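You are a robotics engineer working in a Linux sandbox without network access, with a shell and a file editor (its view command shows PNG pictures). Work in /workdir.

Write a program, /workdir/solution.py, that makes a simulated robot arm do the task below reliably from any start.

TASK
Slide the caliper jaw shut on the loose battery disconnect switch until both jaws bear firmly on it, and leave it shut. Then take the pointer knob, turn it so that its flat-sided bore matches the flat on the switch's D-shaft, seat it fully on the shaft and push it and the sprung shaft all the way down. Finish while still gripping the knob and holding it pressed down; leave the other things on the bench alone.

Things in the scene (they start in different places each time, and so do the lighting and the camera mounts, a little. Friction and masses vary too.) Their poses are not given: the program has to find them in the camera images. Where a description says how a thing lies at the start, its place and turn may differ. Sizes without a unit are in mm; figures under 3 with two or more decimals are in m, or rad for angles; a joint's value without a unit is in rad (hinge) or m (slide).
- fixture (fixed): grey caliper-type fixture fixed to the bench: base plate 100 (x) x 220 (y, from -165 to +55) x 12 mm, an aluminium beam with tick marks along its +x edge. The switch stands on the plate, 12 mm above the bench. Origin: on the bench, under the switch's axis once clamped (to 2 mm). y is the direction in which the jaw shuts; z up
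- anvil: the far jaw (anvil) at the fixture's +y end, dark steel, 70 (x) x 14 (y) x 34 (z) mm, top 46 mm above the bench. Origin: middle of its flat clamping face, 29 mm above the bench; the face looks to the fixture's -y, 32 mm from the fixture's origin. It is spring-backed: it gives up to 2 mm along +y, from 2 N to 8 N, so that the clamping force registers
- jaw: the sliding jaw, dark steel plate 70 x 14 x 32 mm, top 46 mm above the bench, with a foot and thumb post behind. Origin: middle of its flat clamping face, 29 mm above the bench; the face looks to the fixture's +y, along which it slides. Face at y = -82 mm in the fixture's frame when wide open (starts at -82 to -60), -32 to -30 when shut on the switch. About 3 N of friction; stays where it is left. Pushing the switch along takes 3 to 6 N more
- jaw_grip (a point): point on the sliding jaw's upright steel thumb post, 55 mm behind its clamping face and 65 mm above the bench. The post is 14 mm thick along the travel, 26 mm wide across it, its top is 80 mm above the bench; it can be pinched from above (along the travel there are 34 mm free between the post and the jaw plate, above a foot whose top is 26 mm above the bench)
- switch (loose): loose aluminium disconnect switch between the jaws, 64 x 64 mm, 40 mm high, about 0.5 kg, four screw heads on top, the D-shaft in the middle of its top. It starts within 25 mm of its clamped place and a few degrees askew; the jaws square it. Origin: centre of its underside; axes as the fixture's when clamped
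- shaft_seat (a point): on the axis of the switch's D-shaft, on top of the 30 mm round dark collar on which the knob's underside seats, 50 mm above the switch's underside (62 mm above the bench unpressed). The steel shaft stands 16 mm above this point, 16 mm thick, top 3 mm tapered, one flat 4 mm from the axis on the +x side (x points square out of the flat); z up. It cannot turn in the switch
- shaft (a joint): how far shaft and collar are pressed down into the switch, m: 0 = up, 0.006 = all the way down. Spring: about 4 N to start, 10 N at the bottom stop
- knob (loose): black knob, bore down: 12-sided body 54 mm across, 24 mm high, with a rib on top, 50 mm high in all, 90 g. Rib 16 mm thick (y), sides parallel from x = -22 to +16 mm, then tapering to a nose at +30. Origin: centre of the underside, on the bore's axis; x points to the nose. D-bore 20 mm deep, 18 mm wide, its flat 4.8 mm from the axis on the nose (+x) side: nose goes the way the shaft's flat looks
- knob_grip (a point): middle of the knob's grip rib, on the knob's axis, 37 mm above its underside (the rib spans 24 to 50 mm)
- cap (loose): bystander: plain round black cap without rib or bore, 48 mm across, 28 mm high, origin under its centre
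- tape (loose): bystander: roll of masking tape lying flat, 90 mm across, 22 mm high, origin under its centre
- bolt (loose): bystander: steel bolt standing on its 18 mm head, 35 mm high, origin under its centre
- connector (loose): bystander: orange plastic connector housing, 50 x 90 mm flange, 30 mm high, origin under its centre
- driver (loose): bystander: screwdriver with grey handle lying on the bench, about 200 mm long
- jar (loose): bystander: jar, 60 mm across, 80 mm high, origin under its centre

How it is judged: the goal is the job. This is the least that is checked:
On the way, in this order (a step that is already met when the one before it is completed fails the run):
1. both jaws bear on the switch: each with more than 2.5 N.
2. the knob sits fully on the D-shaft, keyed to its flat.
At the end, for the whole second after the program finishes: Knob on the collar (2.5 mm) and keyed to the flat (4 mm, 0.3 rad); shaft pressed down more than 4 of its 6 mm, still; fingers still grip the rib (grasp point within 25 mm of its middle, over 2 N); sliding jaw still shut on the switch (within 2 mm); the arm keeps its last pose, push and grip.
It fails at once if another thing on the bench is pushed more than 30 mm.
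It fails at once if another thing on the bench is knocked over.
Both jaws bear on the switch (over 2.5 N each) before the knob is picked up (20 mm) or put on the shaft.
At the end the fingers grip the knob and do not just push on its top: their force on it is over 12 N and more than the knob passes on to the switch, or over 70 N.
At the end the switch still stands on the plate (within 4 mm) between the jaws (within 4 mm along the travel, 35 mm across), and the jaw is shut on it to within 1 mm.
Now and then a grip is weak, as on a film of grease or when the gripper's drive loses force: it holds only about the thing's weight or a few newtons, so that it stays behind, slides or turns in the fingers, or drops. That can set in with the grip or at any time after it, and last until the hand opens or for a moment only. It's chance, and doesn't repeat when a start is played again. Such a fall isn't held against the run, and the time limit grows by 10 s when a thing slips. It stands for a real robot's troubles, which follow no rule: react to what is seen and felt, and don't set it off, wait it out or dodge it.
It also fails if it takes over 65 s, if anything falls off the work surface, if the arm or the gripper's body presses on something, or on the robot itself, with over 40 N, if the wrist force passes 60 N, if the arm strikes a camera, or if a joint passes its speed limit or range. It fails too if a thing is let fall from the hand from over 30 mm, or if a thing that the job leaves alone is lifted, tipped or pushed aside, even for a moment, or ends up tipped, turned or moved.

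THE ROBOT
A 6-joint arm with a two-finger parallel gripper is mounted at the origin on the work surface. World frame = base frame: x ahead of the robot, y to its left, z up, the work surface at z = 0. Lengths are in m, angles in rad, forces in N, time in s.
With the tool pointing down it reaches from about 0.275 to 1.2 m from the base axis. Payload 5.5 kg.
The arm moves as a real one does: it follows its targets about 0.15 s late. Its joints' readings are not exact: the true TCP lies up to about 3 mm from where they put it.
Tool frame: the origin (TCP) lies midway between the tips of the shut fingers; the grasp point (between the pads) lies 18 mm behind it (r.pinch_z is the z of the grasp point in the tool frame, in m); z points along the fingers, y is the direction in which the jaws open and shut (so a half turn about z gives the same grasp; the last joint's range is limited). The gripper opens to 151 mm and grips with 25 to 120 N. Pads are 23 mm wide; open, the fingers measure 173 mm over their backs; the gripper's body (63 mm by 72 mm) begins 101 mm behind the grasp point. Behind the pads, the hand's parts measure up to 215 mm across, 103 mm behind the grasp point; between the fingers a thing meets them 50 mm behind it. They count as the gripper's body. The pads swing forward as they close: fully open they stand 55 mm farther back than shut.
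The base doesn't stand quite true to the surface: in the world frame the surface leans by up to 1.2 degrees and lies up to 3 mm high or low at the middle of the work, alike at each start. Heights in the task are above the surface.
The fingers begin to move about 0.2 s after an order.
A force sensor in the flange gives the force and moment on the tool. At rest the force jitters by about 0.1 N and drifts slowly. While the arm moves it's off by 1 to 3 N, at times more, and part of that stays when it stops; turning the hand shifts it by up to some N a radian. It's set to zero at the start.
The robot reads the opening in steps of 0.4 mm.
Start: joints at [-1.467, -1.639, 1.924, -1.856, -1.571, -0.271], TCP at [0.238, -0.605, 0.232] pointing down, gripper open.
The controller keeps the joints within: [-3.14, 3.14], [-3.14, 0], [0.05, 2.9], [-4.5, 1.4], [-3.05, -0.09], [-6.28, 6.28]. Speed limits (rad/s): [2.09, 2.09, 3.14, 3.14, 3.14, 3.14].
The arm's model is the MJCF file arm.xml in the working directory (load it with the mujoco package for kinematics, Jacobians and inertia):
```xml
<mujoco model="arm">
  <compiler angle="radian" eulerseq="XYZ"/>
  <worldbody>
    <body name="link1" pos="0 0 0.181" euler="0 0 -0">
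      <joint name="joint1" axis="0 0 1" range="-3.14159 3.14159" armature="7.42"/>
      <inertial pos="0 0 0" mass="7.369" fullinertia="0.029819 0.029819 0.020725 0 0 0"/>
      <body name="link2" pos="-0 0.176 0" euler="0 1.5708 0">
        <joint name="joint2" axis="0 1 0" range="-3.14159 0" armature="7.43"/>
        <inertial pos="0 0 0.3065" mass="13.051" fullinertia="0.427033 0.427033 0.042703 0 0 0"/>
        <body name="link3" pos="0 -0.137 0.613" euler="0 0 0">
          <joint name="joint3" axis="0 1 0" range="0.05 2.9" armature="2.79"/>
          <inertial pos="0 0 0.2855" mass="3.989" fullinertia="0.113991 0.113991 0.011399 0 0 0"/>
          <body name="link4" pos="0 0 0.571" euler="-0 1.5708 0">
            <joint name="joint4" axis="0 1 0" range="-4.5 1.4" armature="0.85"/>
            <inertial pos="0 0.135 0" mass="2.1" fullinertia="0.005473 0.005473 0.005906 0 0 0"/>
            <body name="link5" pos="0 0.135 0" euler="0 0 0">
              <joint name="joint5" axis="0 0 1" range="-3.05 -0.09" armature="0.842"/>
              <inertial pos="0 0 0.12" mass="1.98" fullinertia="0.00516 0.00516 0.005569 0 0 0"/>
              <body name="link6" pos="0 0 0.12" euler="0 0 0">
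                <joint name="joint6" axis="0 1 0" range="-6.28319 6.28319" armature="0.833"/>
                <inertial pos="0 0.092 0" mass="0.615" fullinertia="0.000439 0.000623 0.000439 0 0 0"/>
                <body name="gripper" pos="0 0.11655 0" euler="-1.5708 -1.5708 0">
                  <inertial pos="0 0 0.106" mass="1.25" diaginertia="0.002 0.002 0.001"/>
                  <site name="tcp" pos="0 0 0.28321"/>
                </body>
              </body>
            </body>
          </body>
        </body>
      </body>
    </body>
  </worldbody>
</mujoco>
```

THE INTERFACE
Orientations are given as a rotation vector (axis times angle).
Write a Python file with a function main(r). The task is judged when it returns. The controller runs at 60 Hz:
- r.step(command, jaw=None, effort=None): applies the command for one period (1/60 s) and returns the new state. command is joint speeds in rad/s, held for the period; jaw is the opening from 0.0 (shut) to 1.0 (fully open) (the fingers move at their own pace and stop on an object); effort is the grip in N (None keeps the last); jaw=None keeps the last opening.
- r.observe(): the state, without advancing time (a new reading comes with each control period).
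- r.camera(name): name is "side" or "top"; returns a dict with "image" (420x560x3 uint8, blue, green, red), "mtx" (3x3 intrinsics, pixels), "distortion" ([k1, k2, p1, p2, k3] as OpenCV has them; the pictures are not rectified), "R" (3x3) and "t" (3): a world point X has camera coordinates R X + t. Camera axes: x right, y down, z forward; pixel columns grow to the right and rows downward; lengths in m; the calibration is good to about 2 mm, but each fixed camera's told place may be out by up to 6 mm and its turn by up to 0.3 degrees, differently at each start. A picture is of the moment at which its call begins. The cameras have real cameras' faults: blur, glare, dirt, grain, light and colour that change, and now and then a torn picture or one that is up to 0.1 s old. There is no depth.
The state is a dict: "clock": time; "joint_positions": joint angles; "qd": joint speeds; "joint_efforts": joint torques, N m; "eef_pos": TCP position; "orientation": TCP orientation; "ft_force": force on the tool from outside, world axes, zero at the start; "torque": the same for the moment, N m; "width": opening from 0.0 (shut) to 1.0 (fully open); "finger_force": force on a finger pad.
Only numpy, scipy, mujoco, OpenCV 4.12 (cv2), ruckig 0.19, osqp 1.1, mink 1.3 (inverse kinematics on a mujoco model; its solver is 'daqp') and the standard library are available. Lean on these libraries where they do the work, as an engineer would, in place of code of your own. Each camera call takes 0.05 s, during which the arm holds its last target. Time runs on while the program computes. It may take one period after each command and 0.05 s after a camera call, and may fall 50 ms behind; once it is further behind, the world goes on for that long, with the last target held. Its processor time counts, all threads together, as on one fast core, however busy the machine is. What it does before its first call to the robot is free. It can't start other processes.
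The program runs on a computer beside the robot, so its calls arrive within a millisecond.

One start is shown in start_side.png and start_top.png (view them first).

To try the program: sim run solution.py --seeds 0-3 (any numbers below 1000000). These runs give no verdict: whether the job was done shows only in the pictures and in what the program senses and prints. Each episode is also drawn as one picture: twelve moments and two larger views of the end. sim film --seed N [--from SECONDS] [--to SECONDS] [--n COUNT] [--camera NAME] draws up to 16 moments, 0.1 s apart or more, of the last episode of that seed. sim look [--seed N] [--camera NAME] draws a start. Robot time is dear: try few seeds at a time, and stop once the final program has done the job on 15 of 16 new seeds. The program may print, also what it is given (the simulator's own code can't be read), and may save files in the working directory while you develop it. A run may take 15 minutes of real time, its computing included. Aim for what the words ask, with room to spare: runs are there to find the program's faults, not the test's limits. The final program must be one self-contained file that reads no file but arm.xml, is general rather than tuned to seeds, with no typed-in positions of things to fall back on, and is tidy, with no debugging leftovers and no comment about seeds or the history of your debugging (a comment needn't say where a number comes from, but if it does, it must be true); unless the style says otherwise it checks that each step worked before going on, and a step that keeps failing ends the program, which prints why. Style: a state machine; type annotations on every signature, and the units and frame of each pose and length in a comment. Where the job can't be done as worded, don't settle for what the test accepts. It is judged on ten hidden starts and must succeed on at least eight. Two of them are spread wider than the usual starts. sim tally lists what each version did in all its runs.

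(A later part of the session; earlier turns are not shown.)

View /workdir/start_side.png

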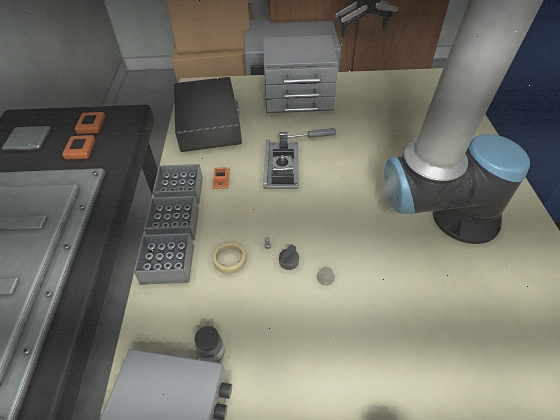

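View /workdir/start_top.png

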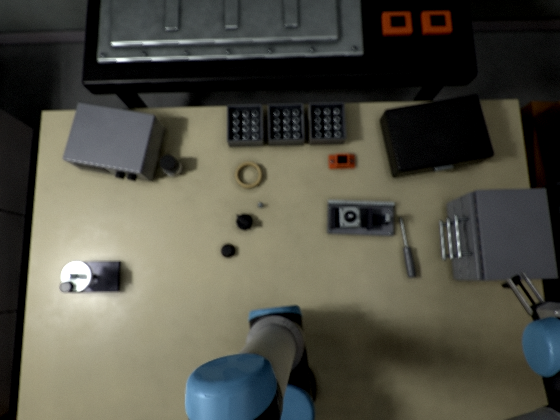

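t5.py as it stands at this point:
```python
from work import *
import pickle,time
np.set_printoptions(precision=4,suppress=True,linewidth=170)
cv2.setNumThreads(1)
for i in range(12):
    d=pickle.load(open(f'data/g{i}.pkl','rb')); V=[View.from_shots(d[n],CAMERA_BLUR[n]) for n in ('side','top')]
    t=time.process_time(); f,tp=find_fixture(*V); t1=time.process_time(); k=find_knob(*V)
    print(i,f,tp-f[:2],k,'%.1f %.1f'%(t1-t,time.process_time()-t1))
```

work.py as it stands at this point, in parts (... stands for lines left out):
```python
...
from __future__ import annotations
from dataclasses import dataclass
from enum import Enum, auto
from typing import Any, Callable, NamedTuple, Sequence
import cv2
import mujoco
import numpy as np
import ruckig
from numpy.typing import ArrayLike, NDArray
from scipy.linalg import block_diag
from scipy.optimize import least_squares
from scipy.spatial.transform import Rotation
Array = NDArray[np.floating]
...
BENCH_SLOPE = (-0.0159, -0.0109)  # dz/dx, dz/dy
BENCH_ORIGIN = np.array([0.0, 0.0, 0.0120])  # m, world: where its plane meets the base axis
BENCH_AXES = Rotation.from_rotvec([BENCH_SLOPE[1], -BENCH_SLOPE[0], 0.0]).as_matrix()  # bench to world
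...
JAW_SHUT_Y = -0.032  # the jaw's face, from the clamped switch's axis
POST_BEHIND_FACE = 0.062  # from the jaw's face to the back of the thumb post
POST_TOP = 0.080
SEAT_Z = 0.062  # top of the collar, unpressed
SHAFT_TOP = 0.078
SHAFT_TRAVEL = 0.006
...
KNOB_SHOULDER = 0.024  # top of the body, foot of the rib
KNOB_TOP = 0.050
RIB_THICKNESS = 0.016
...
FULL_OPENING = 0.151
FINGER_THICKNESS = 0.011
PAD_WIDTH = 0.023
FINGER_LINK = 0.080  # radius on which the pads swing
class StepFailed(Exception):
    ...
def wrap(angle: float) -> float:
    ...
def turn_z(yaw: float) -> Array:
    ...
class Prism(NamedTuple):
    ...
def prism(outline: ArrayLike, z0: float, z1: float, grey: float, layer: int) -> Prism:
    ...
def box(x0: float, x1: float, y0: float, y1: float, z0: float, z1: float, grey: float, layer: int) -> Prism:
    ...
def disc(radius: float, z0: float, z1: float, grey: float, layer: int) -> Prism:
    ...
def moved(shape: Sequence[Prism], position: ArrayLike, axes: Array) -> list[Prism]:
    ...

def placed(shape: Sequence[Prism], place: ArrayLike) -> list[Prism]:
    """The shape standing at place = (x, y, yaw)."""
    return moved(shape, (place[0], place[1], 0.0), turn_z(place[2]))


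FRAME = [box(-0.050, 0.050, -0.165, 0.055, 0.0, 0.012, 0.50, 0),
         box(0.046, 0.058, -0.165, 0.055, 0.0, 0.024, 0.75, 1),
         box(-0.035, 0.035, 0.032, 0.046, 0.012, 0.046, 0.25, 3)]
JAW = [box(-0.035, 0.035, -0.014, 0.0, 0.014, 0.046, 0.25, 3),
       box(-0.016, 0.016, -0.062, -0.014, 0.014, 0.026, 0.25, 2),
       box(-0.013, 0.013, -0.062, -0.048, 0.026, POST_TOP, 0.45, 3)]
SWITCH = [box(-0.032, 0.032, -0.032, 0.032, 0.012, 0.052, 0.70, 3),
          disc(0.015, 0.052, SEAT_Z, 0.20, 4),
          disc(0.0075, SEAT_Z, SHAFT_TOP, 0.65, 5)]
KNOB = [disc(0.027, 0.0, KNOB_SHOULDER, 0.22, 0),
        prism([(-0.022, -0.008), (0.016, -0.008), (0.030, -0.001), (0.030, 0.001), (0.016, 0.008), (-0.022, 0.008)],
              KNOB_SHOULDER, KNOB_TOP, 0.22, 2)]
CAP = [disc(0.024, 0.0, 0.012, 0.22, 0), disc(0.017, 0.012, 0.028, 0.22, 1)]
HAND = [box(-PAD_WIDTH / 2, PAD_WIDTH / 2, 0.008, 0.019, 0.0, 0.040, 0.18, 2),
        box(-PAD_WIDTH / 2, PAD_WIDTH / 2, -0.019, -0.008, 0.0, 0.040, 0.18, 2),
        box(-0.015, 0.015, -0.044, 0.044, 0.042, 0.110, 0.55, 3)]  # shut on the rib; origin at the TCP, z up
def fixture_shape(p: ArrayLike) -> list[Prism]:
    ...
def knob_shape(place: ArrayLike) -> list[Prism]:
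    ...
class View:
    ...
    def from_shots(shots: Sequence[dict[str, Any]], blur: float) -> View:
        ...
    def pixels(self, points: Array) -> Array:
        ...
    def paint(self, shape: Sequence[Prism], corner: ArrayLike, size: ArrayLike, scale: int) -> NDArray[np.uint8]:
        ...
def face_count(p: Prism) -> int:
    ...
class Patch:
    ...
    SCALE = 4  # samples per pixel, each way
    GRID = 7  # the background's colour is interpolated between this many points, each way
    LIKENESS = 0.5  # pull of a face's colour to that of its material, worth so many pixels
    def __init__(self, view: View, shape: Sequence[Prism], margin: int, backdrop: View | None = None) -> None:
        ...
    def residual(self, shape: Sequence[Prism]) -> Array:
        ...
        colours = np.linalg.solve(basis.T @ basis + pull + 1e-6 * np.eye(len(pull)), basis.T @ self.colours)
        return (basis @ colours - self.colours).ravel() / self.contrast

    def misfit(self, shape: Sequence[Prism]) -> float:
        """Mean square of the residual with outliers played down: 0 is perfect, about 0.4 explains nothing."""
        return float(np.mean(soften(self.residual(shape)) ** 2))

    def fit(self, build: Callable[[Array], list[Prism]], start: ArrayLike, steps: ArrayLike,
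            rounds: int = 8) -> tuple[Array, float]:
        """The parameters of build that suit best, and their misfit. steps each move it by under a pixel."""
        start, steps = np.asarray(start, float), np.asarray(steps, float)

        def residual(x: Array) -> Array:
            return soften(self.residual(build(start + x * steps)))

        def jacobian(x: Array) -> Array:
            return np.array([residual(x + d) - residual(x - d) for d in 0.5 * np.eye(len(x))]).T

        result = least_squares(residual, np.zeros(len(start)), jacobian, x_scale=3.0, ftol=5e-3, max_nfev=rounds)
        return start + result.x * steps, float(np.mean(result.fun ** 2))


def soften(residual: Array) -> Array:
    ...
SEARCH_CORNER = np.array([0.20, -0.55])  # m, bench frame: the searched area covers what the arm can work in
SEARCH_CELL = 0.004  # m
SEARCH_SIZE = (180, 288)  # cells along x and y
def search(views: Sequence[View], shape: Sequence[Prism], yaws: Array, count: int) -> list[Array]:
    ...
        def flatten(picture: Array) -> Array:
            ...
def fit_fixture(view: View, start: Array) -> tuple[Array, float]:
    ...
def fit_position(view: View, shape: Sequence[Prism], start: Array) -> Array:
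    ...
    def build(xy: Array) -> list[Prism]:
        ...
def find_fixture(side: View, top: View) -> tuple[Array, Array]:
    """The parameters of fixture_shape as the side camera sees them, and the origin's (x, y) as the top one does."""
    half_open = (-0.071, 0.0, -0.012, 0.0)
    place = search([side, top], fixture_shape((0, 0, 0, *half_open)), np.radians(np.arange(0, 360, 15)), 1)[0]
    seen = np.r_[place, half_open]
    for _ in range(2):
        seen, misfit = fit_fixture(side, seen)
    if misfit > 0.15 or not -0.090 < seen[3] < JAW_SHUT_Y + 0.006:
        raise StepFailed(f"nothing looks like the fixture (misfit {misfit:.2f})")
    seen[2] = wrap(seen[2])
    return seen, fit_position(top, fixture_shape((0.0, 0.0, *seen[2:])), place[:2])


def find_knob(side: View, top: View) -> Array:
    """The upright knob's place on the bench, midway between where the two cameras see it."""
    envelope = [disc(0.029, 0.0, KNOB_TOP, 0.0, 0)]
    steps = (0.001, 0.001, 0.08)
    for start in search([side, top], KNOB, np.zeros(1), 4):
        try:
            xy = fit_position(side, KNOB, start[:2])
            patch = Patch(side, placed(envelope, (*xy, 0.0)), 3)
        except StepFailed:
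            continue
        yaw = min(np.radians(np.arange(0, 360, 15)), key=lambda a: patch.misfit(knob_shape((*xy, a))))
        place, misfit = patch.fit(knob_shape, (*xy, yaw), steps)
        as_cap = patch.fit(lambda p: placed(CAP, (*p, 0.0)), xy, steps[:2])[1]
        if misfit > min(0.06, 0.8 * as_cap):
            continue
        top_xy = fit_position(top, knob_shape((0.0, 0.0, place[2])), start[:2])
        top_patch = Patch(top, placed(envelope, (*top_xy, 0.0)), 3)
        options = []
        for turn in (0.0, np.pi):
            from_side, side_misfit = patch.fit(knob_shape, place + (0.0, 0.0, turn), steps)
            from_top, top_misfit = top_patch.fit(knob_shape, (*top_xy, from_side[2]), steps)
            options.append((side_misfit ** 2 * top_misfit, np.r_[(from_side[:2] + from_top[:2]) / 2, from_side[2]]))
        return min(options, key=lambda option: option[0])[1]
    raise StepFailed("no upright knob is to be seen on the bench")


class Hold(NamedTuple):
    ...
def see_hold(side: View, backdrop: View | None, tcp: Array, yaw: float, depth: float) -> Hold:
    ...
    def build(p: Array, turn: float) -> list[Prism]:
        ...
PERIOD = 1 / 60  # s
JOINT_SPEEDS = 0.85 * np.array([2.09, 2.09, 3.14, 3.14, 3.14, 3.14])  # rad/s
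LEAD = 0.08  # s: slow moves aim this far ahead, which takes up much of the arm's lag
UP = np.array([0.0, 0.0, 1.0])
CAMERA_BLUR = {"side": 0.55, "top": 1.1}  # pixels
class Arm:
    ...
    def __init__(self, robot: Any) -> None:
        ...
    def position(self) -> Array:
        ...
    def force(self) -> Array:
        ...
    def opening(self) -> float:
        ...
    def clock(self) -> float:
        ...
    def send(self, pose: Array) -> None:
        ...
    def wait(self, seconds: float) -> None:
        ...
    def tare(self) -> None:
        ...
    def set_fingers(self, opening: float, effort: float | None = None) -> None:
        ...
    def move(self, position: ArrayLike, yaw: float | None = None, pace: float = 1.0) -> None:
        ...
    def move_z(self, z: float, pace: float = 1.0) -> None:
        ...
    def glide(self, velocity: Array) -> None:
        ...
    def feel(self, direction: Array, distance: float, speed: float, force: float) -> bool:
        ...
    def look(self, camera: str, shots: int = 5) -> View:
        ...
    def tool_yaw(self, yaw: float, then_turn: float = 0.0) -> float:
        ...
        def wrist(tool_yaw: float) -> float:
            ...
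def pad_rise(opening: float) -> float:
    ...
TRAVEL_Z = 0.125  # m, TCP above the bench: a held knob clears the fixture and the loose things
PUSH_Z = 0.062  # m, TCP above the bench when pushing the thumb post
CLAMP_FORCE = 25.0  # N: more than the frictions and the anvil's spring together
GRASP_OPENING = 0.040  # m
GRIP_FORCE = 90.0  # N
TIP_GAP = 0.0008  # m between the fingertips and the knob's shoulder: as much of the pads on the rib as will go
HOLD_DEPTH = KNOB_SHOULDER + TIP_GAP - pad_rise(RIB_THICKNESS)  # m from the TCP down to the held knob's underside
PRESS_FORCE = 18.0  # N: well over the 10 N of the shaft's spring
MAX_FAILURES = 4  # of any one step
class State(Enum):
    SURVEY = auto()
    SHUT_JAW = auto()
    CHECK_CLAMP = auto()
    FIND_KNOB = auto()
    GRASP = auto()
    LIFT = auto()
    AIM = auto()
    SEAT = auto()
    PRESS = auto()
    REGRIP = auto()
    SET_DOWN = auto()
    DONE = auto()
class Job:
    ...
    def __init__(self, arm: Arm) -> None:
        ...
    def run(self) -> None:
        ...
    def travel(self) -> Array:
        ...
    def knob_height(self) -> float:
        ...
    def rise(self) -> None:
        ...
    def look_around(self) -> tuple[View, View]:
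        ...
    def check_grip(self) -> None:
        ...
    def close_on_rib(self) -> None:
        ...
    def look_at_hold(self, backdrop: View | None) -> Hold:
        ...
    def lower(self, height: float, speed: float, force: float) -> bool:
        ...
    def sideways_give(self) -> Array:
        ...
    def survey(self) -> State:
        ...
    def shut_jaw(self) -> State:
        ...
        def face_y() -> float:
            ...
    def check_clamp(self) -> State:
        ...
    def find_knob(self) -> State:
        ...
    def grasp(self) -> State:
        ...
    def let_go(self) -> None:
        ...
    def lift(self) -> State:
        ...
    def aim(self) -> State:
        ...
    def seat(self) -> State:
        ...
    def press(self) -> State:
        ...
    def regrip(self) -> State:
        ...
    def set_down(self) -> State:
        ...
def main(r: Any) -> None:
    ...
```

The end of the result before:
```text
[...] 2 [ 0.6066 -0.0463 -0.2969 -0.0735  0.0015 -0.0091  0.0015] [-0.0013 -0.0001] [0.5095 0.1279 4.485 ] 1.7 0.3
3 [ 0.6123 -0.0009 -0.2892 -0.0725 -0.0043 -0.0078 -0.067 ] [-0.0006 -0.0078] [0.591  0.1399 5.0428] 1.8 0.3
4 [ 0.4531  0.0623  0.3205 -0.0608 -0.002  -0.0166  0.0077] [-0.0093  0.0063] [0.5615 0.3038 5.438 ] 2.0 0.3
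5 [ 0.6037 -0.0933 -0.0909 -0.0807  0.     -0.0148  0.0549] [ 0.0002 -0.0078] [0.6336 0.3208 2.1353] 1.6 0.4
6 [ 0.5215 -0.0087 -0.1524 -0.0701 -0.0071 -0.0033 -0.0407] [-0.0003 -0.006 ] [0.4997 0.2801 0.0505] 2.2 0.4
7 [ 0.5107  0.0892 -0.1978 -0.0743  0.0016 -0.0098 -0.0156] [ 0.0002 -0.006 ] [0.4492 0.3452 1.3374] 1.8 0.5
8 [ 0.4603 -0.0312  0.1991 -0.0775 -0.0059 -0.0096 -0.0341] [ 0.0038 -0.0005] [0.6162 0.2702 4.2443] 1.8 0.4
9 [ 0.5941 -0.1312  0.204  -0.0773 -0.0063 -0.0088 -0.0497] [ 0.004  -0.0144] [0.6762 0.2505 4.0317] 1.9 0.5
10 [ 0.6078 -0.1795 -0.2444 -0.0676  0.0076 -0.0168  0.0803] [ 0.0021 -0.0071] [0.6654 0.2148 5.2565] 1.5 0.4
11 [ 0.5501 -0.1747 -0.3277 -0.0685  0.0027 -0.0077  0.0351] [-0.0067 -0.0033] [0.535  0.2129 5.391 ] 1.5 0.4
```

```bash
cd /workdir; cat > t6.py <<'E'
from work import *
import pickle,time,itertools
from multiprocessing import Pool
np.set_printoptions(precision=4,suppress=True,linewidth=170)
cv2.setNumThreads(1)
S=np.load('fx.npy').reshape(12,2,7)
D=[pickle.load(open(f'data/g{i}.pkl','rb')) for i in range(12)]
V=[[View.from_shots(d[n],CAMERA_BLUR[n]) for n in ('side','top')] for d in D]
def f(g):
    E=[]
    for i in range(12):
      for c in (0,1):
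        def b(p):
            fr=[FRAME[0],box(g[0],g[1],-.165,.055,0,g[2],.75,1),FRAME[2]]
            return placed(fr+placed(JAW,(0,p[3],0))+placed(SWITCH,p[4:7]),p[:3])
        p=S[i,c]
        E.append(Patch(V[i][c],fixture_shape(p),5).fit(b,p,(0.002, 0.002, 0.02, 0.002, 0.002, 0.002, 0.05),6)[1])
    return g,np.mean(np.reshape(E,(12,2)),0)
with Pool(4) as P:
    for r in sorted(P.map(f,[(a,a+w,h) for a in (.042,.046,.050) for w in (.010,.014) for h in (.018,.024,.030)]),key=lambda r:r[1].sum()): print(r)
o=[]
for i in (1,4,6,8):
    v=V[i][0]; c=v.pixels(np.r_[S[i,0,:2],0]); im=np.mean([x['image'] for x in D[i]['side']],0).astype(np.float32)
    o.append(cv2.resize(cv2.getRectSubPix(im,(64,90),(c[0],c[1]-22)),None,fx=7,fy=7,interpolation=cv2.INTER_LANCZOS4))
cv2.imwrite('pics/o.png',np.hstack(o)*1.3)
E
OMP_NUM_THREADS=1 OPENBLAS_NUM_THREADS=1 python t6.py
```

View /workdir/pics/o.png

```text
((0.05, 0.060000000000000005, 0.024), array([0.0429, 0.0624]))
((0.05, 0.060000000000000005, 0.018), array([0.0433, 0.0626]))
((0.05, 0.064, 0.018), array([0.0436, 0.0627]))
((0.05, 0.064, 0.024), array([0.0435, 0.0632]))
((0.05, 0.060000000000000005, 0.03), array([0.0446, 0.0626]))
((0.05, 0.064, 0.03), array([0.0454, 0.0639]))
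((0.046, 0.056, 0.03), array([0.0468, 0.0637]))
((0.046, 0.06, 0.03), array([0.0471, 0.0638]))
((0.042, 0.052000000000000005, 0.018), array([0.0462, 0.065 ]))
((0.046, 0.06, 0.024), array([0.0472, 0.0649]))
((0.042, 0.052000000000000005, 0.024), array([0.047 , 0.0656]))
((0.046, 0.056, 0.024), array([0.0481, 0.0648]))
((0.046, 0.06, 0.018), array([0.047 , 0.0661]))
((0.046, 0.056, 0.018), array([0.0485, 0.065 ]))
((0.042, 0.052000000000000005, 0.03), array([0.0484, 0.0654]))
((0.042, 0.056, 0.03), array([0.0501, 0.0668]))
((0.042, 0.056, 0.018), array([0.0502, 0.067 ]))
((0.042, 0.056, 0.024), array([0.0502, 0.067 ]))
[ WARN:0@61.267] global loadsave.cpp:1063 imwrite_ Unsupported depth image for selected encoder is fallbacked to CV_8U.
```

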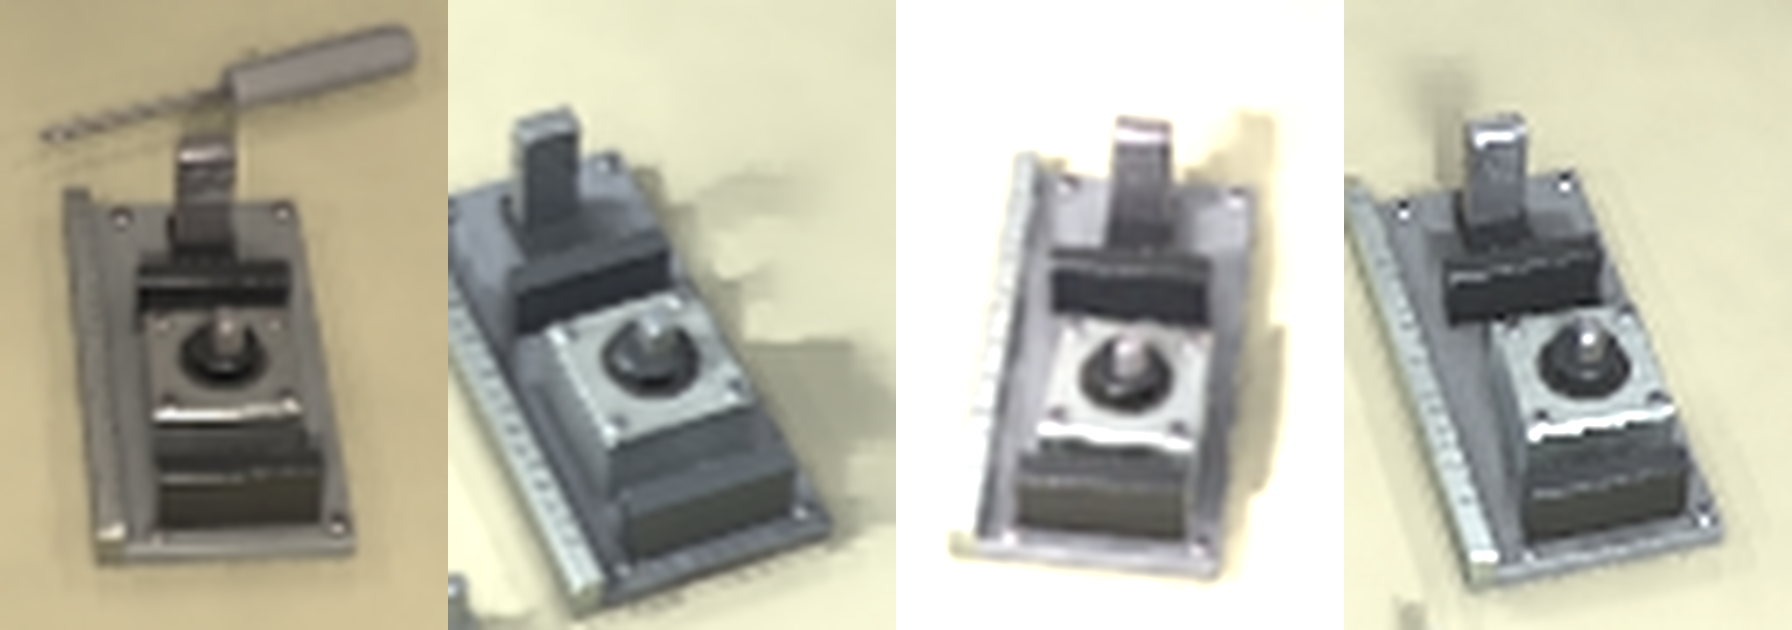

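```bash
cd /workdir; cat > ed.py <<'E'
class Ed:
    def __init__(s,f='work.py'): s.f=f; s.s=open(f).read()
    def rep(s,a,b):
        assert s.s.count(a)==1,(s.s.count(a),a)
        s.s=s.s.replace(a,b)
    def between(s,a,b,new):
        i=s.s.index(a); j=s.s.index(b,i); s.s=s.s[:i]+new+s.s[j:]
    def save(s):
        open(s.f,'w').write(s.s); open('dev.py','w').write(s.s+open('wrap.txt').read())
E
python - <<'E'
from ed import *
e=Ed()
e.rep("box(0.046, 0.058, -0.165, 0.055, 0.0, 0.024,","box(0.050, 0.062, -0.165, 0.055, 0.0, 0.022,")
e.between("def disc(","def moved",'''def disc(radius: float, z0: float, z1: float, grey: float, layer: int, flat: float = np.inf) -> Prism:
    """A 12-sided cylinder about the z axis, cut off at x = flat; m."""
    angles = np.arange(12) * np.pi / 6
    return prism(np.c_[np.minimum(radius * np.cos(angles), flat), radius * np.sin(angles)], z0, z1, grey, layer)


''')
e.rep("disc(0.0075, SEAT_Z, SHAFT_TOP, 0.65, 5)","disc(0.008, SEAT_Z, SHAFT_TOP - 0.001, 0.65, 5, flat=0.004)")
e.rep('''    def fit(self, build''','''    def scan(self, build: Callable[[Array], list[Prism]], start: Array, index: int, changes: ArrayLike) -> Array:
        """The best of start with each of the changes made to one parameter; this gets past local minima."""
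        return min(start + np.outer(changes, np.eye(len(start))[index]), key=lambda p: self.misfit(build(p)))

    def fit(self, build''')
e.between("    place = search([side, top], fixture_shape","    if misfit > 0.15",'''    shape = fixture_shape((0.0, 0.0, 0.0, *half_open))
    yaw = search([side, top], shape, np.radians(np.arange(0, 360, 20)), 1)[0][2]
    place = search([side, top], shape, yaw + np.radians(np.arange(-12, 13, 4)), 1)[0]
    seen = np.r_[place, half_open]
    patch = Patch(side, fixture_shape(seen), 6)
    for index, reach in ((1, 0.012), (0, 0.009), (5, 0.012), (4, 0.009), (3, 0.012)):
        seen = patch.scan(fixture_shape, seen, index, np.arange(-reach, reach + 0.001, 0.003))
    seen, _ = fit_fixture(side, seen)
    for index, changes in ((3, np.arange(-0.015, 0.042, 0.003)), (5, np.arange(-0.012, 0.013, 0.003))):
        seen = patch.scan(fixture_shape, seen, index, changes)
    seen, misfit = fit_fixture(side, seen)
    print("DBG misfit", misfit)
''')
e.between("        yaw = min(np.radians","        as_cap",'''        yaws = sorted(np.radians(np.arange(0, 360, 20)), key=lambda a: patch.misfit(knob_shape((*xy, a))))
        place, misfit = min((patch.fit(knob_shape, (*xy, a), steps) for a in yaws[:8]), key=lambda fit: fit[1])
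''')
e.rep("        if misfit > min(0.06,","        print('DBG kn', misfit, as_cap)\n        if misfit > min(0.06,")
e.save()
E
OMP_NUM_THREADS=1 OPENBLAS_NUM_THREADS=1 python t5.py
```

```text
DBG misfit 0.047097407177765054
DBG kn 0.024861213968757432 0.04689531079803749
0 [ 0.4439 -0.0061 -0.3363 -0.0609  0.0006 -0.0045 -0.0747] [ 0.0062 -0.0041] [0.5409 0.2962 4.4512] 3.2 1.1
DBG misfit 0.04059757272964653
DBG kn 0.01690174438793233 0.040493351652136605
1 [ 0.4681 -0.1012  0.0567 -0.0711  0.0025 -0.0139  0.0079] [ 0.0017 -0.0054] [0.5173 0.201  1.6869] 2.8 1.2
DBG misfit 0.036463164531645144
DBG kn 0.01655397571276469 0.040871225096147934
2 [ 0.6046 -0.0457 -0.2899 -0.0728  0.0037 -0.0091 -0.0023] [-0.0015 -0.    ] [0.5095 0.1282 4.4866] 3.1 1.3
DBG misfit 0.032139184939864035
DBG kn 0.014898582090426956 0.05034436853094014
3 [ 0.6118 -0.0003 -0.2882 -0.072  -0.0035 -0.0084 -0.0534] [-0.0006 -0.0082] [0.5909 0.1398 5.0375] 3.3 1.3
DBG misfit 0.04800851211651413
DBG kn 0.0247835737659714 0.05849361978795794
4 [ 0.4493  0.0607  0.3168 -0.0743  0.0021 -0.0165  0.0101] [-0.0092  0.0069] [0.5615 0.3038 5.4374] 3.7 1.5
DBG misfit 0.03979381919739355
DBG kn 0.01798375272051072 0.0543208993355982
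5 [ 0.6023 -0.0934 -0.0884 -0.0801  0.0016 -0.0145  0.0358] [-0.0008 -0.0071] [0.6336 0.3208 2.1353] 3.1 1.6
DBG misfit 0.0470996005163313
DBG kn 0.019517435647327372 0.04775483996337138
6 [ 0.5209 -0.0086 -0.1488 -0.0702 -0.0059 -0.003  -0.0537] [-0.0017 -0.0061] [0.4997 0.2801 0.0505] 3.7 1.7
DBG misfit 0.051785306318520734
DBG kn 0.01934723302236364 0.05424436052923318
7 [ 0.5083  0.0895 -0.1906 -0.0741  0.0036 -0.0095 -0.0106] [ 0.0004 -0.0057] [0.449  0.345  1.3044] 3.5 1.8
DBG misfit 0.036119902644463846
DBG kn 0.017381088933882245 0.048821272983739845
8 [ 0.4588 -0.0315  0.2004 -0.0776 -0.0044 -0.0095 -0.034 ] [ 0.0042 -0.0005] [0.6162 0.2702 4.2471] 3.2 1.3
DBG misfit 0.027923634586366784
DBG kn 0.019922331969027936 0.04449846049667236
9 [ 0.5936 -0.1314  0.2046 -0.0768 -0.0051 -0.0089 -0.0421] [ 0.0023 -0.0141] [0.6759 0.2504 1.5348] 3.3 1.7
DBG misfit 0.023521834580423923
DBG kn 0.013756841902100782 0.033575059419931115
10 [ 0.6058 -0.1766 -0.2398 -0.0683 -0.0006 -0.0043 -0.0289] [ 0.0008 -0.0088] [0.6654 0.2148 5.2565] 3.6 1.3
DBG misfit 0.03656738244094157
DBG kn 0.019736744696547626 0.05624036869304461
11 [ 0.5494 -0.1747 -0.3301 -0.0681  0.0037 -0.0077  0.0312] [-0.0058 -0.0037] [0.5349 0.2129 5.397 ] 3.3 1.6
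```

```bash
cd /workdir; time sim run dev.py --seeds 0-1
```

```text
seed 0: ran (53.77 s, 2.1 s of it while the program computed)
  peaks (forces smoothed over 0.04 s; joint_speed as a share of its limit): {'wrist_N': 28.98, 'joint_speed': 0.85}
  printed:
    LOG runs/7430321476.pkl
    DBG SURVEY 0.0
    DBG misfit 0.04713588448518614
    DBG fixture [ 0.4438 -0.0061 -0.3357 -0.061   0.0006 -0.0046 -0.0767] [ 0.0031 -0.0021]
    DBG SHUT_JAW 0.0
    DBG stop -0.03365575864260058 [ -0.4919 -10.5209  -5.5841]
    DBG rest -0.03494821816787544
    DBG CHECK_CLAMP 9.62
    DBG clamp [ 0.4442 -0.006  -0.3369 -0.0299 -0.0001  0.0026  0.0053]
    DBG shaft [ 0.4462 -0.011 ] [-0.0019 -0.0055]
    DBG FIND_KNOB 9.82
    DBG kn 0.024568983378850464 0.04689927438532899
    DBG knob [0.5389 0.2906 4.4321]
    DBG GRASP 9.82
    DBG shoulder True -0.00035335267905019577
    16.6 s: GRASP failed: the fingers stand 11.1 mm apart, so they are not on the rib
    DBG FIND_KNOB 16.61
    DBG kn 0.024739902694708715 0.04611477067059505
    DBG knob [0.5385 0.291  4.4448]
    DBG GRASP 20.31
    DBG shoulder True -0.00028879396609883534
    28.5 s: GRASP failed: the fingers stand 11.1 mm apart, so they are not on the rib
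    DBG FIND_KNOB 28.53
    DBG kn 0.023674809402137963 0.04572459188561062
    DBG knob [0.5378 0.2913 4.4598]
    DBG GRASP 32.23
    DBG shoulder True -0.0003340085897757042
    40.5 s: GRASP failed: the fingers stand 11.1 mm apart, so they are not on the rib
    DBG FIND_KNOB 40.49
    DBG kn 0.02555373146920953 0.04556966151986264
    DBG knob [0.5371 0.2916 4.4765]
    DBG GRASP 44.19
    DBG shoulder True -0.00033763336476057976
    52.5 s: GRASP failed: the fingers stand 11.1 mm apart, so they are not on the rib
    Giving up: GRASP failed 4 times.
seed 1: ran (54.3 s, 2.28 s of it while the program computed)
  peaks (forces smoothed over 0.04 s; joint_speed as a share of its limit): {'wrist_N': 33.7, 'joint_speed': 0.76}
  printed:
    LOG runs/7430333749.pkl
    DBG SURVEY 0.0
    DBG misfit 0.047629766374354524
    DBG fixture [ 0.4493  0.0607  0.3171 -0.0744  0.0021 -0.0164  0.0068] [-0.0045  0.0034]
    DBG SHUT_JAW 0.0
    DBG stop -0.03528143242085233 [ 6.1425 -7.74   -7.419 ]
    DBG rest -0.03674214855602487
    DBG CHECK_CLAMP 10.1
    DBG clamp [ 0.4492  0.0612  0.3197 -0.031   0.0018  0.0018 -0.0006]
    DBG shaft [0.448  0.0601] [ 0.0022 -0.0068]
    DBG FIND_KNOB 10.3
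    DBG kn 0.025007528498593955 0.05810365921379084
    DBG knob [0.5637 0.2972 5.4379]
    DBG GRASP 10.3
    DBG shoulder True -0.00034182329379267573
    17.0 s: GRASP failed: the fingers stand 11.1 mm apart, so they are not on the rib
    DBG FIND_KNOB 17.02
    DBG kn 0.02308089635256446 0.05882326322608873
    DBG knob [0.561  0.2943 5.4162]
    DBG GRASP 20.73
    DBG shoulder True -0.00035510218146315997
    29.0 s: GRASP failed: the fingers stand 11.1 mm apart, so they are not on the rib
    DBG FIND_KNOB 29.01
    DBG kn 0.027433283627137563 0.058999733967399826
    DBG knob [0.5582 0.2915 5.4097]
    DBG GRASP 32.73
    DBG shoulder True -0.0003336091828451057
    41.0 s: GRASP failed: the fingers stand 11.1 mm apart, so they are not on the rib
    DBG FIND_KNOB 41.02
    DBG kn 0.02605285632190737 0.05965855931236409
    DBG knob [0.5552 0.2887 5.3902]
    DBG GRASP 44.72
    DBG shoulder True -0.00034748788459128266
    53.0 s: GRASP failed: the fingers stand 11.1 mm apart, so they are not on the rib
    Giving up: GRASP failed 4 times.
seed 0 drawn, picture: /workdir/pics/film_16_0.png
seed 1 drawn, picture: /workdir/pics/film_16_1.png
2 run

real	5m2.363s
user	0m0.064s
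sys	0m0.037s
```

```bash
cd /workdir; cat > lg.py <<'E'
import pickle,sys,numpy as np
np.set_printoptions(precision=2,suppress=True,linewidth=170,threshold=100000)
L,_,_=pickle.load(open(f'runs/{sys.argv[1]}.pkl','rb'))
a,b,st=float(sys.argv[2]),float(sys.argv[3]),int(sys.argv[4])
M=L[(L[:,0]>=a)&(L[:,0]<=b)][::st]
print(np.c_[M[:,0],M[:,1:4]*1e3,M[:,4:7],M[:,10]*151,M[:,11]])
E
python lg.py 7430321476 5 9.2 4; python lg.py 7430321476 14.3 16.7 3
```

View /workdir/pics/film_16_1.png

```text
[[   5.01  397.87 -150.97   70.67   -4.56   -1.45    0.1     0.      0.  ]
 [   5.08  398.01 -150.37   69.62   -4.86   -2.01   -0.66    0.      0.  ]
 [   5.14  398.5  -148.93   69.41   -5.77   -1.75   -0.96    0.      0.  ]
 [   5.21  399.11 -147.39   69.44   -4.98   -1.96   -0.23   -0.      0.  ]
 [   5.28  399.66 -145.84   69.43   -5.06   -1.94   -0.15    0.      0.  ]
 [   5.34  400.22 -144.26   69.41   -4.97   -1.43    0.04    0.      0.  ]
 [   5.41  400.76 -142.65   69.38   -5.28   -0.9    -0.5     0.      0.  ]
 [   5.47  401.34 -141.13   69.39   -5.19   -1.53    0.05    0.      0.  ]
 [   5.54  401.84 -139.55   69.35   -6.15   -6.39   -2.03   -0.      2.17]
 [   5.61  402.36 -138.17   69.36   -5.34   -4.37   -1.86   -0.      1.59]
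 [   5.67  402.89 -136.58   69.28   -4.63   -4.8    -1.83   -0.      1.6 ]
 [   5.74  403.49 -135.04   69.31   -4.55   -5.11   -1.79   -0.      1.6 ]
 [   5.81  403.98 -133.47   69.25   -4.67   -4.46   -2.61   -0.      1.6 ]
 [   5.88  404.59 -131.91   69.24   -4.54   -5.39   -2.33   -0.      1.6 ]
 [   5.94  405.11 -130.31   69.19   -4.16   -5.07   -2.95   -0.      1.6 ]
 [   6.01  405.67 -128.74   69.16   -4.81   -4.42   -2.3    -0.      1.6 ]
 [   6.08  406.25 -127.18   69.18   -4.66   -4.65   -2.64   -0.      1.6 ]
 [   6.14  406.8  -125.6    69.15   -4.87   -4.89   -2.65   -0.      1.6 ]
 [   6.21  407.36 -124.03   69.14   -4.95   -5.36   -2.43   -0.      1.6 ]
 [   6.28  407.88 -122.47   69.08   -4.94   -5.08   -2.61   -0.      1.6 ]
 [   6.34  408.41 -120.88   69.02   -4.69   -5.06   -2.33   -0.      1.6 ]
 [   6.41  409.05 -119.33   69.06   -4.37   -5.1    -2.78   -0.      1.6 ]
 [   6.47  409.52 -117.79   69.01   -5.02   -5.67   -2.71   -0.      2.07]
 [   6.54  410.14 -116.26   69.04   -4.84   -6.25   -3.17   -0.      1.96]
 [   6.61  410.64 -114.74   68.98   -4.33   -4.75   -2.79   -0.      1.78]
 [   6.67  410.89 -113.97   68.98   -4.29   -5.68   -2.85   -0.      1.97]
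 [   6.74  411.09 -113.42   68.95   -4.38   -5.81   -3.26   -0.      2.04]
 [   6.81  411.27 -112.96   68.96   -4.23   -6.41   -3.48   -0.      2.04]
 [   6.88  411.42 -112.47   68.95   -4.39   -6.15   -3.19   -0.      2.04]
 [   6.94  411.65 -111.94   68.96   -4.35   -5.84   -3.3    -0.      2.04]
 [   7.01  411.79 -111.45   68.94   -4.31   -6.32   -3.08   -0.      2.03]
 [   7.08  411.96 -110.94   68.92   -4.39   -6.03   -3.05   -0.      2.05]
 [   7.14  412.17 -110.42   68.93   -4.31   -5.9    -2.67   -0.      2.04]
 [   7.21  412.29 -110.04   68.93   -5.15   -8.37   -4.16   -0.      3.27]
 [   7.28  412.39 -109.65   68.91   -4.99   -9.51   -5.09   -0.      3.85]
 [   7.34  412.57 -109.21   68.92   -5.16  -11.14   -5.21   -0.      4.45]
 [   7.41  412.73 -108.82   68.97   -6.14  -12.01   -5.37   -0.      5.06]
 [   7.47  412.83 -108.38   68.89   -5.92  -13.14   -6.28   -0.      5.66]
 [   7.54  412.97 -108.01   68.92   -6.83  -15.72   -6.8    -0.      7.38]
 [   7.61  413.04 -107.85   68.94   -8.17  -20.74   -8.83   -0.      9.65]
 [   7.67  413.13 -107.66   68.97   -9.72  -25.15  -10.26    0.     11.93]
 [   7.74  413.18 -107.51   68.99  -10.63  -28.75  -11.78    0.     14.13]
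 [   7.81  413.07 -107.88   68.98   -7.84  -20.78   -9.5     0.      9.67]
 [   7.88  412.98 -108.07   68.93   -6.63  -15.06   -7.04   -0.      6.91]
 [   7.94  412.94 -108.19   68.93   -5.95  -12.47   -5.69   -0.      5.56]
 [   8.01  412.9  -108.21   68.88   -5.65  -11.71   -5.29   -0.      4.98]
 [   8.07  412.9  -108.26   68.92   -4.96  -10.47   -5.29   -0.      4.6 ]
 [   8.14  412.88 -108.33   68.89   -4.7    -8.62   -4.1    -0.      3.44]
 [   8.21  412.83 -108.45   68.9    -4.19   -6.24   -3.19   -0.      2.3 ]
 [   8.28  412.8  -108.59   68.88   -3.93   -5.18   -2.69   -0.      1.8 ]
 [   8.34  412.73 -108.82   68.92   -4.48   -4.59   -1.51   -0.      1.51]
 [   8.41  412.65 -109.03   68.91   -4.41   -4.23   -1.41   -0.      1.21]
 [   8.47  412.53 -109.21   68.88   -4.23   -3.53   -0.89   -0.      0.92]
 [   8.54  412.5  -109.43   68.92   -4.02   -2.65   -0.66   -0.      0.65]
 [   8.61  412.38 -109.65   68.9    -4.57   -2.32   -0.26   -0.      0.37]
 [   8.68  412.27 -109.79   68.88   -4.84   -1.56   -0.14   -0.      0.12]
 [   8.74  412.16 -110.03   68.88   -4.84   -1.23    0.17   -0.      0.  ]
 [   8.81  412.05 -110.3    68.87   -4.73   -1.18   -0.04   -0.      0.  ]
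 [   8.88  411.97 -110.5    68.84   -4.88   -1.24   -0.49    0.      0.  ]
 [   8.94  411.86 -110.78   68.84   -4.76   -1.2    -0.16    0.      0.  ]
 [   9.01  411.78 -110.99   68.85   -4.9    -1.01    0.18    0.      0.  ]
 [   9.07  411.72 -111.25   68.86   -5.     -1.36    0.11    0.      0.  ]
 [   9.14  411.73 -111.36   69.05   -4.89   -0.87   -0.03    0.      0.  ]]
[[ 14.31 539.17 290.85  25.99   3.12  -1.72   0.25  40.15   0.  ]
 [ 14.36 539.24 290.84  25.69   3.03  -1.93  -0.06  40.15   0.  ]
 [ 14.41 539.24 290.86  25.37   3.21  -1.84   0.28  40.15   0.  ]
 [ 14.46 539.26 290.83  25.01   3.34  -2.1    0.12  40.15   0.  ]
 [ 14.51 539.26 290.84  24.71   3.26  -1.55   0.69  40.15   0.  ]
 [ 14.56 539.24 290.87  24.32   3.19  -2.18   0.4   40.15   0.  ]
 [ 14.61 539.27 290.87  24.02   3.14  -2.09   0.29  40.15   0.  ]
 [ 14.66 539.2  290.85  23.6    2.78  -1.91  -0.07  40.15   0.  ]
 [ 14.71 539.21 290.85  23.27   3.27  -1.84   0.04  40.15   0.  ]
 [ 14.76 539.25 290.87  22.98   3.25  -1.85  -0.02  40.15   0.  ]
 [ 14.81 539.15 290.83  22.56   3.62  -1.51   0.33  40.15   0.  ]
 [ 14.86 539.2  290.83  22.24   2.95  -2.02  -0.07  40.15   0.  ]
 [ 14.91 539.21 290.86  21.9    2.95  -1.93  -0.13  40.15   0.  ]
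 [ 14.96 539.22 290.8   21.54   3.08  -1.59   0.3   40.15   0.  ]
 [ 15.01 539.38 290.8   21.36   1.46  -2.04   7.9   40.15   3.91]
 [ 15.06 539.48 290.88  21.42   2.7   -1.22   3.86  40.15   1.93]
 [ 15.11 539.39 290.91  21.53   3.34  -1.48  -0.14  40.15   0.  ]
 [ 15.16 539.17 290.84  21.88   2.7   -1.6   -0.48  40.15   0.  ]
 [ 15.21 539.13 290.84  22.57   2.92  -2.05  -0.04  40.15   0.  ]
 [ 15.26 539.21 290.87  23.3    3.    -1.89  -0.05  40.15   0.  ]
 [ 15.31 539.26 290.87  23.78   3.    -1.83  -0.23  40.15   0.  ]
 [ 15.36 539.28 290.91  24.05   3.4   -2.13  -0.36  40.15   0.  ]
 [ 15.41 539.32 290.87  24.23   3.28  -2.16  -0.01  40.15   0.  ]
 [ 15.46 539.24 290.87  24.25   3.46  -1.7   -0.08  33.7    0.  ]
 [ 15.51 539.34 290.86  24.35   3.09  -2.09  -0.63  25.81   0.  ]
 [ 15.56 539.25 290.88  24.35   5.    -2.84   0.58  17.57   0.79]
 [ 15.61 539.91 290.99  24.92  -1.1   -3.12  22.73  11.47  86.9 ]
 [ 15.66 540.08 291.09  25.07   3.43  -1.61   9.26  11.11  93.54]
 [ 15.71 540.15 291.06  25.1    3.33  -1.28   9.85  11.11  93.54]
 [ 15.76 540.12 291.1   25.1    3.57  -1.49   9.88  11.11  93.54]
 [ 15.81 540.13 291.06  25.09   3.21  -1.96   9.67  11.11  93.54]
 [ 15.86 540.13 291.1   25.1    3.21  -1.58   9.62  11.11  93.53]
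 [ 15.91 540.17 291.04  25.14   3.08  -1.16   9.6   11.11  93.53]
 [ 15.96 540.1  291.09  25.1    3.2   -1.59   9.69  11.11  93.53]
 [ 16.01 540.1  291.12  25.13   3.31  -1.39   9.69  11.11  93.53]
 [ 16.06 540.12 291.09  25.09   3.53  -1.61   9.45  11.11  93.53]
 [ 16.11 540.14 291.08  25.13   3.17  -1.67   9.3   11.11  93.53]
 [ 16.16 540.13 291.08  25.13   3.36  -1.22   9.51  11.11  93.53]
 [ 16.21 540.17 291.08  25.14   3.02  -1.53   9.53  11.11  93.53]
 [ 16.26 539.55 290.94  24.64   3.21  -1.84  -0.64  17.57   0.  ]
 [ 16.31 539.3  290.89  24.42   3.06  -2.3   -0.13  25.45   0.  ]
 [ 16.36 539.23 290.84  24.33   3.34  -1.63   0.04  33.34   0.  ]
 [ 16.41 539.34 290.86  24.4    3.01  -1.82   0.02  39.43   0.  ]
 [ 16.46 539.23 290.82  24.33   3.24  -1.97   0.    40.15   0.  ]
 [ 16.51 539.24 290.85  24.35   3.02  -1.66  -0.22  40.15   0.  ]
 [ 16.56 539.24 290.88  24.32   3.    -1.89  -0.16  40.15   0.  ]
 [ 16.61 539.23 290.85  24.31   3.34  -1.63  -0.4   40.15   0.  ]
 [ 16.66 539.25 290.83  24.33   3.22  -1.79   0.    40.15   0.  ]]
```

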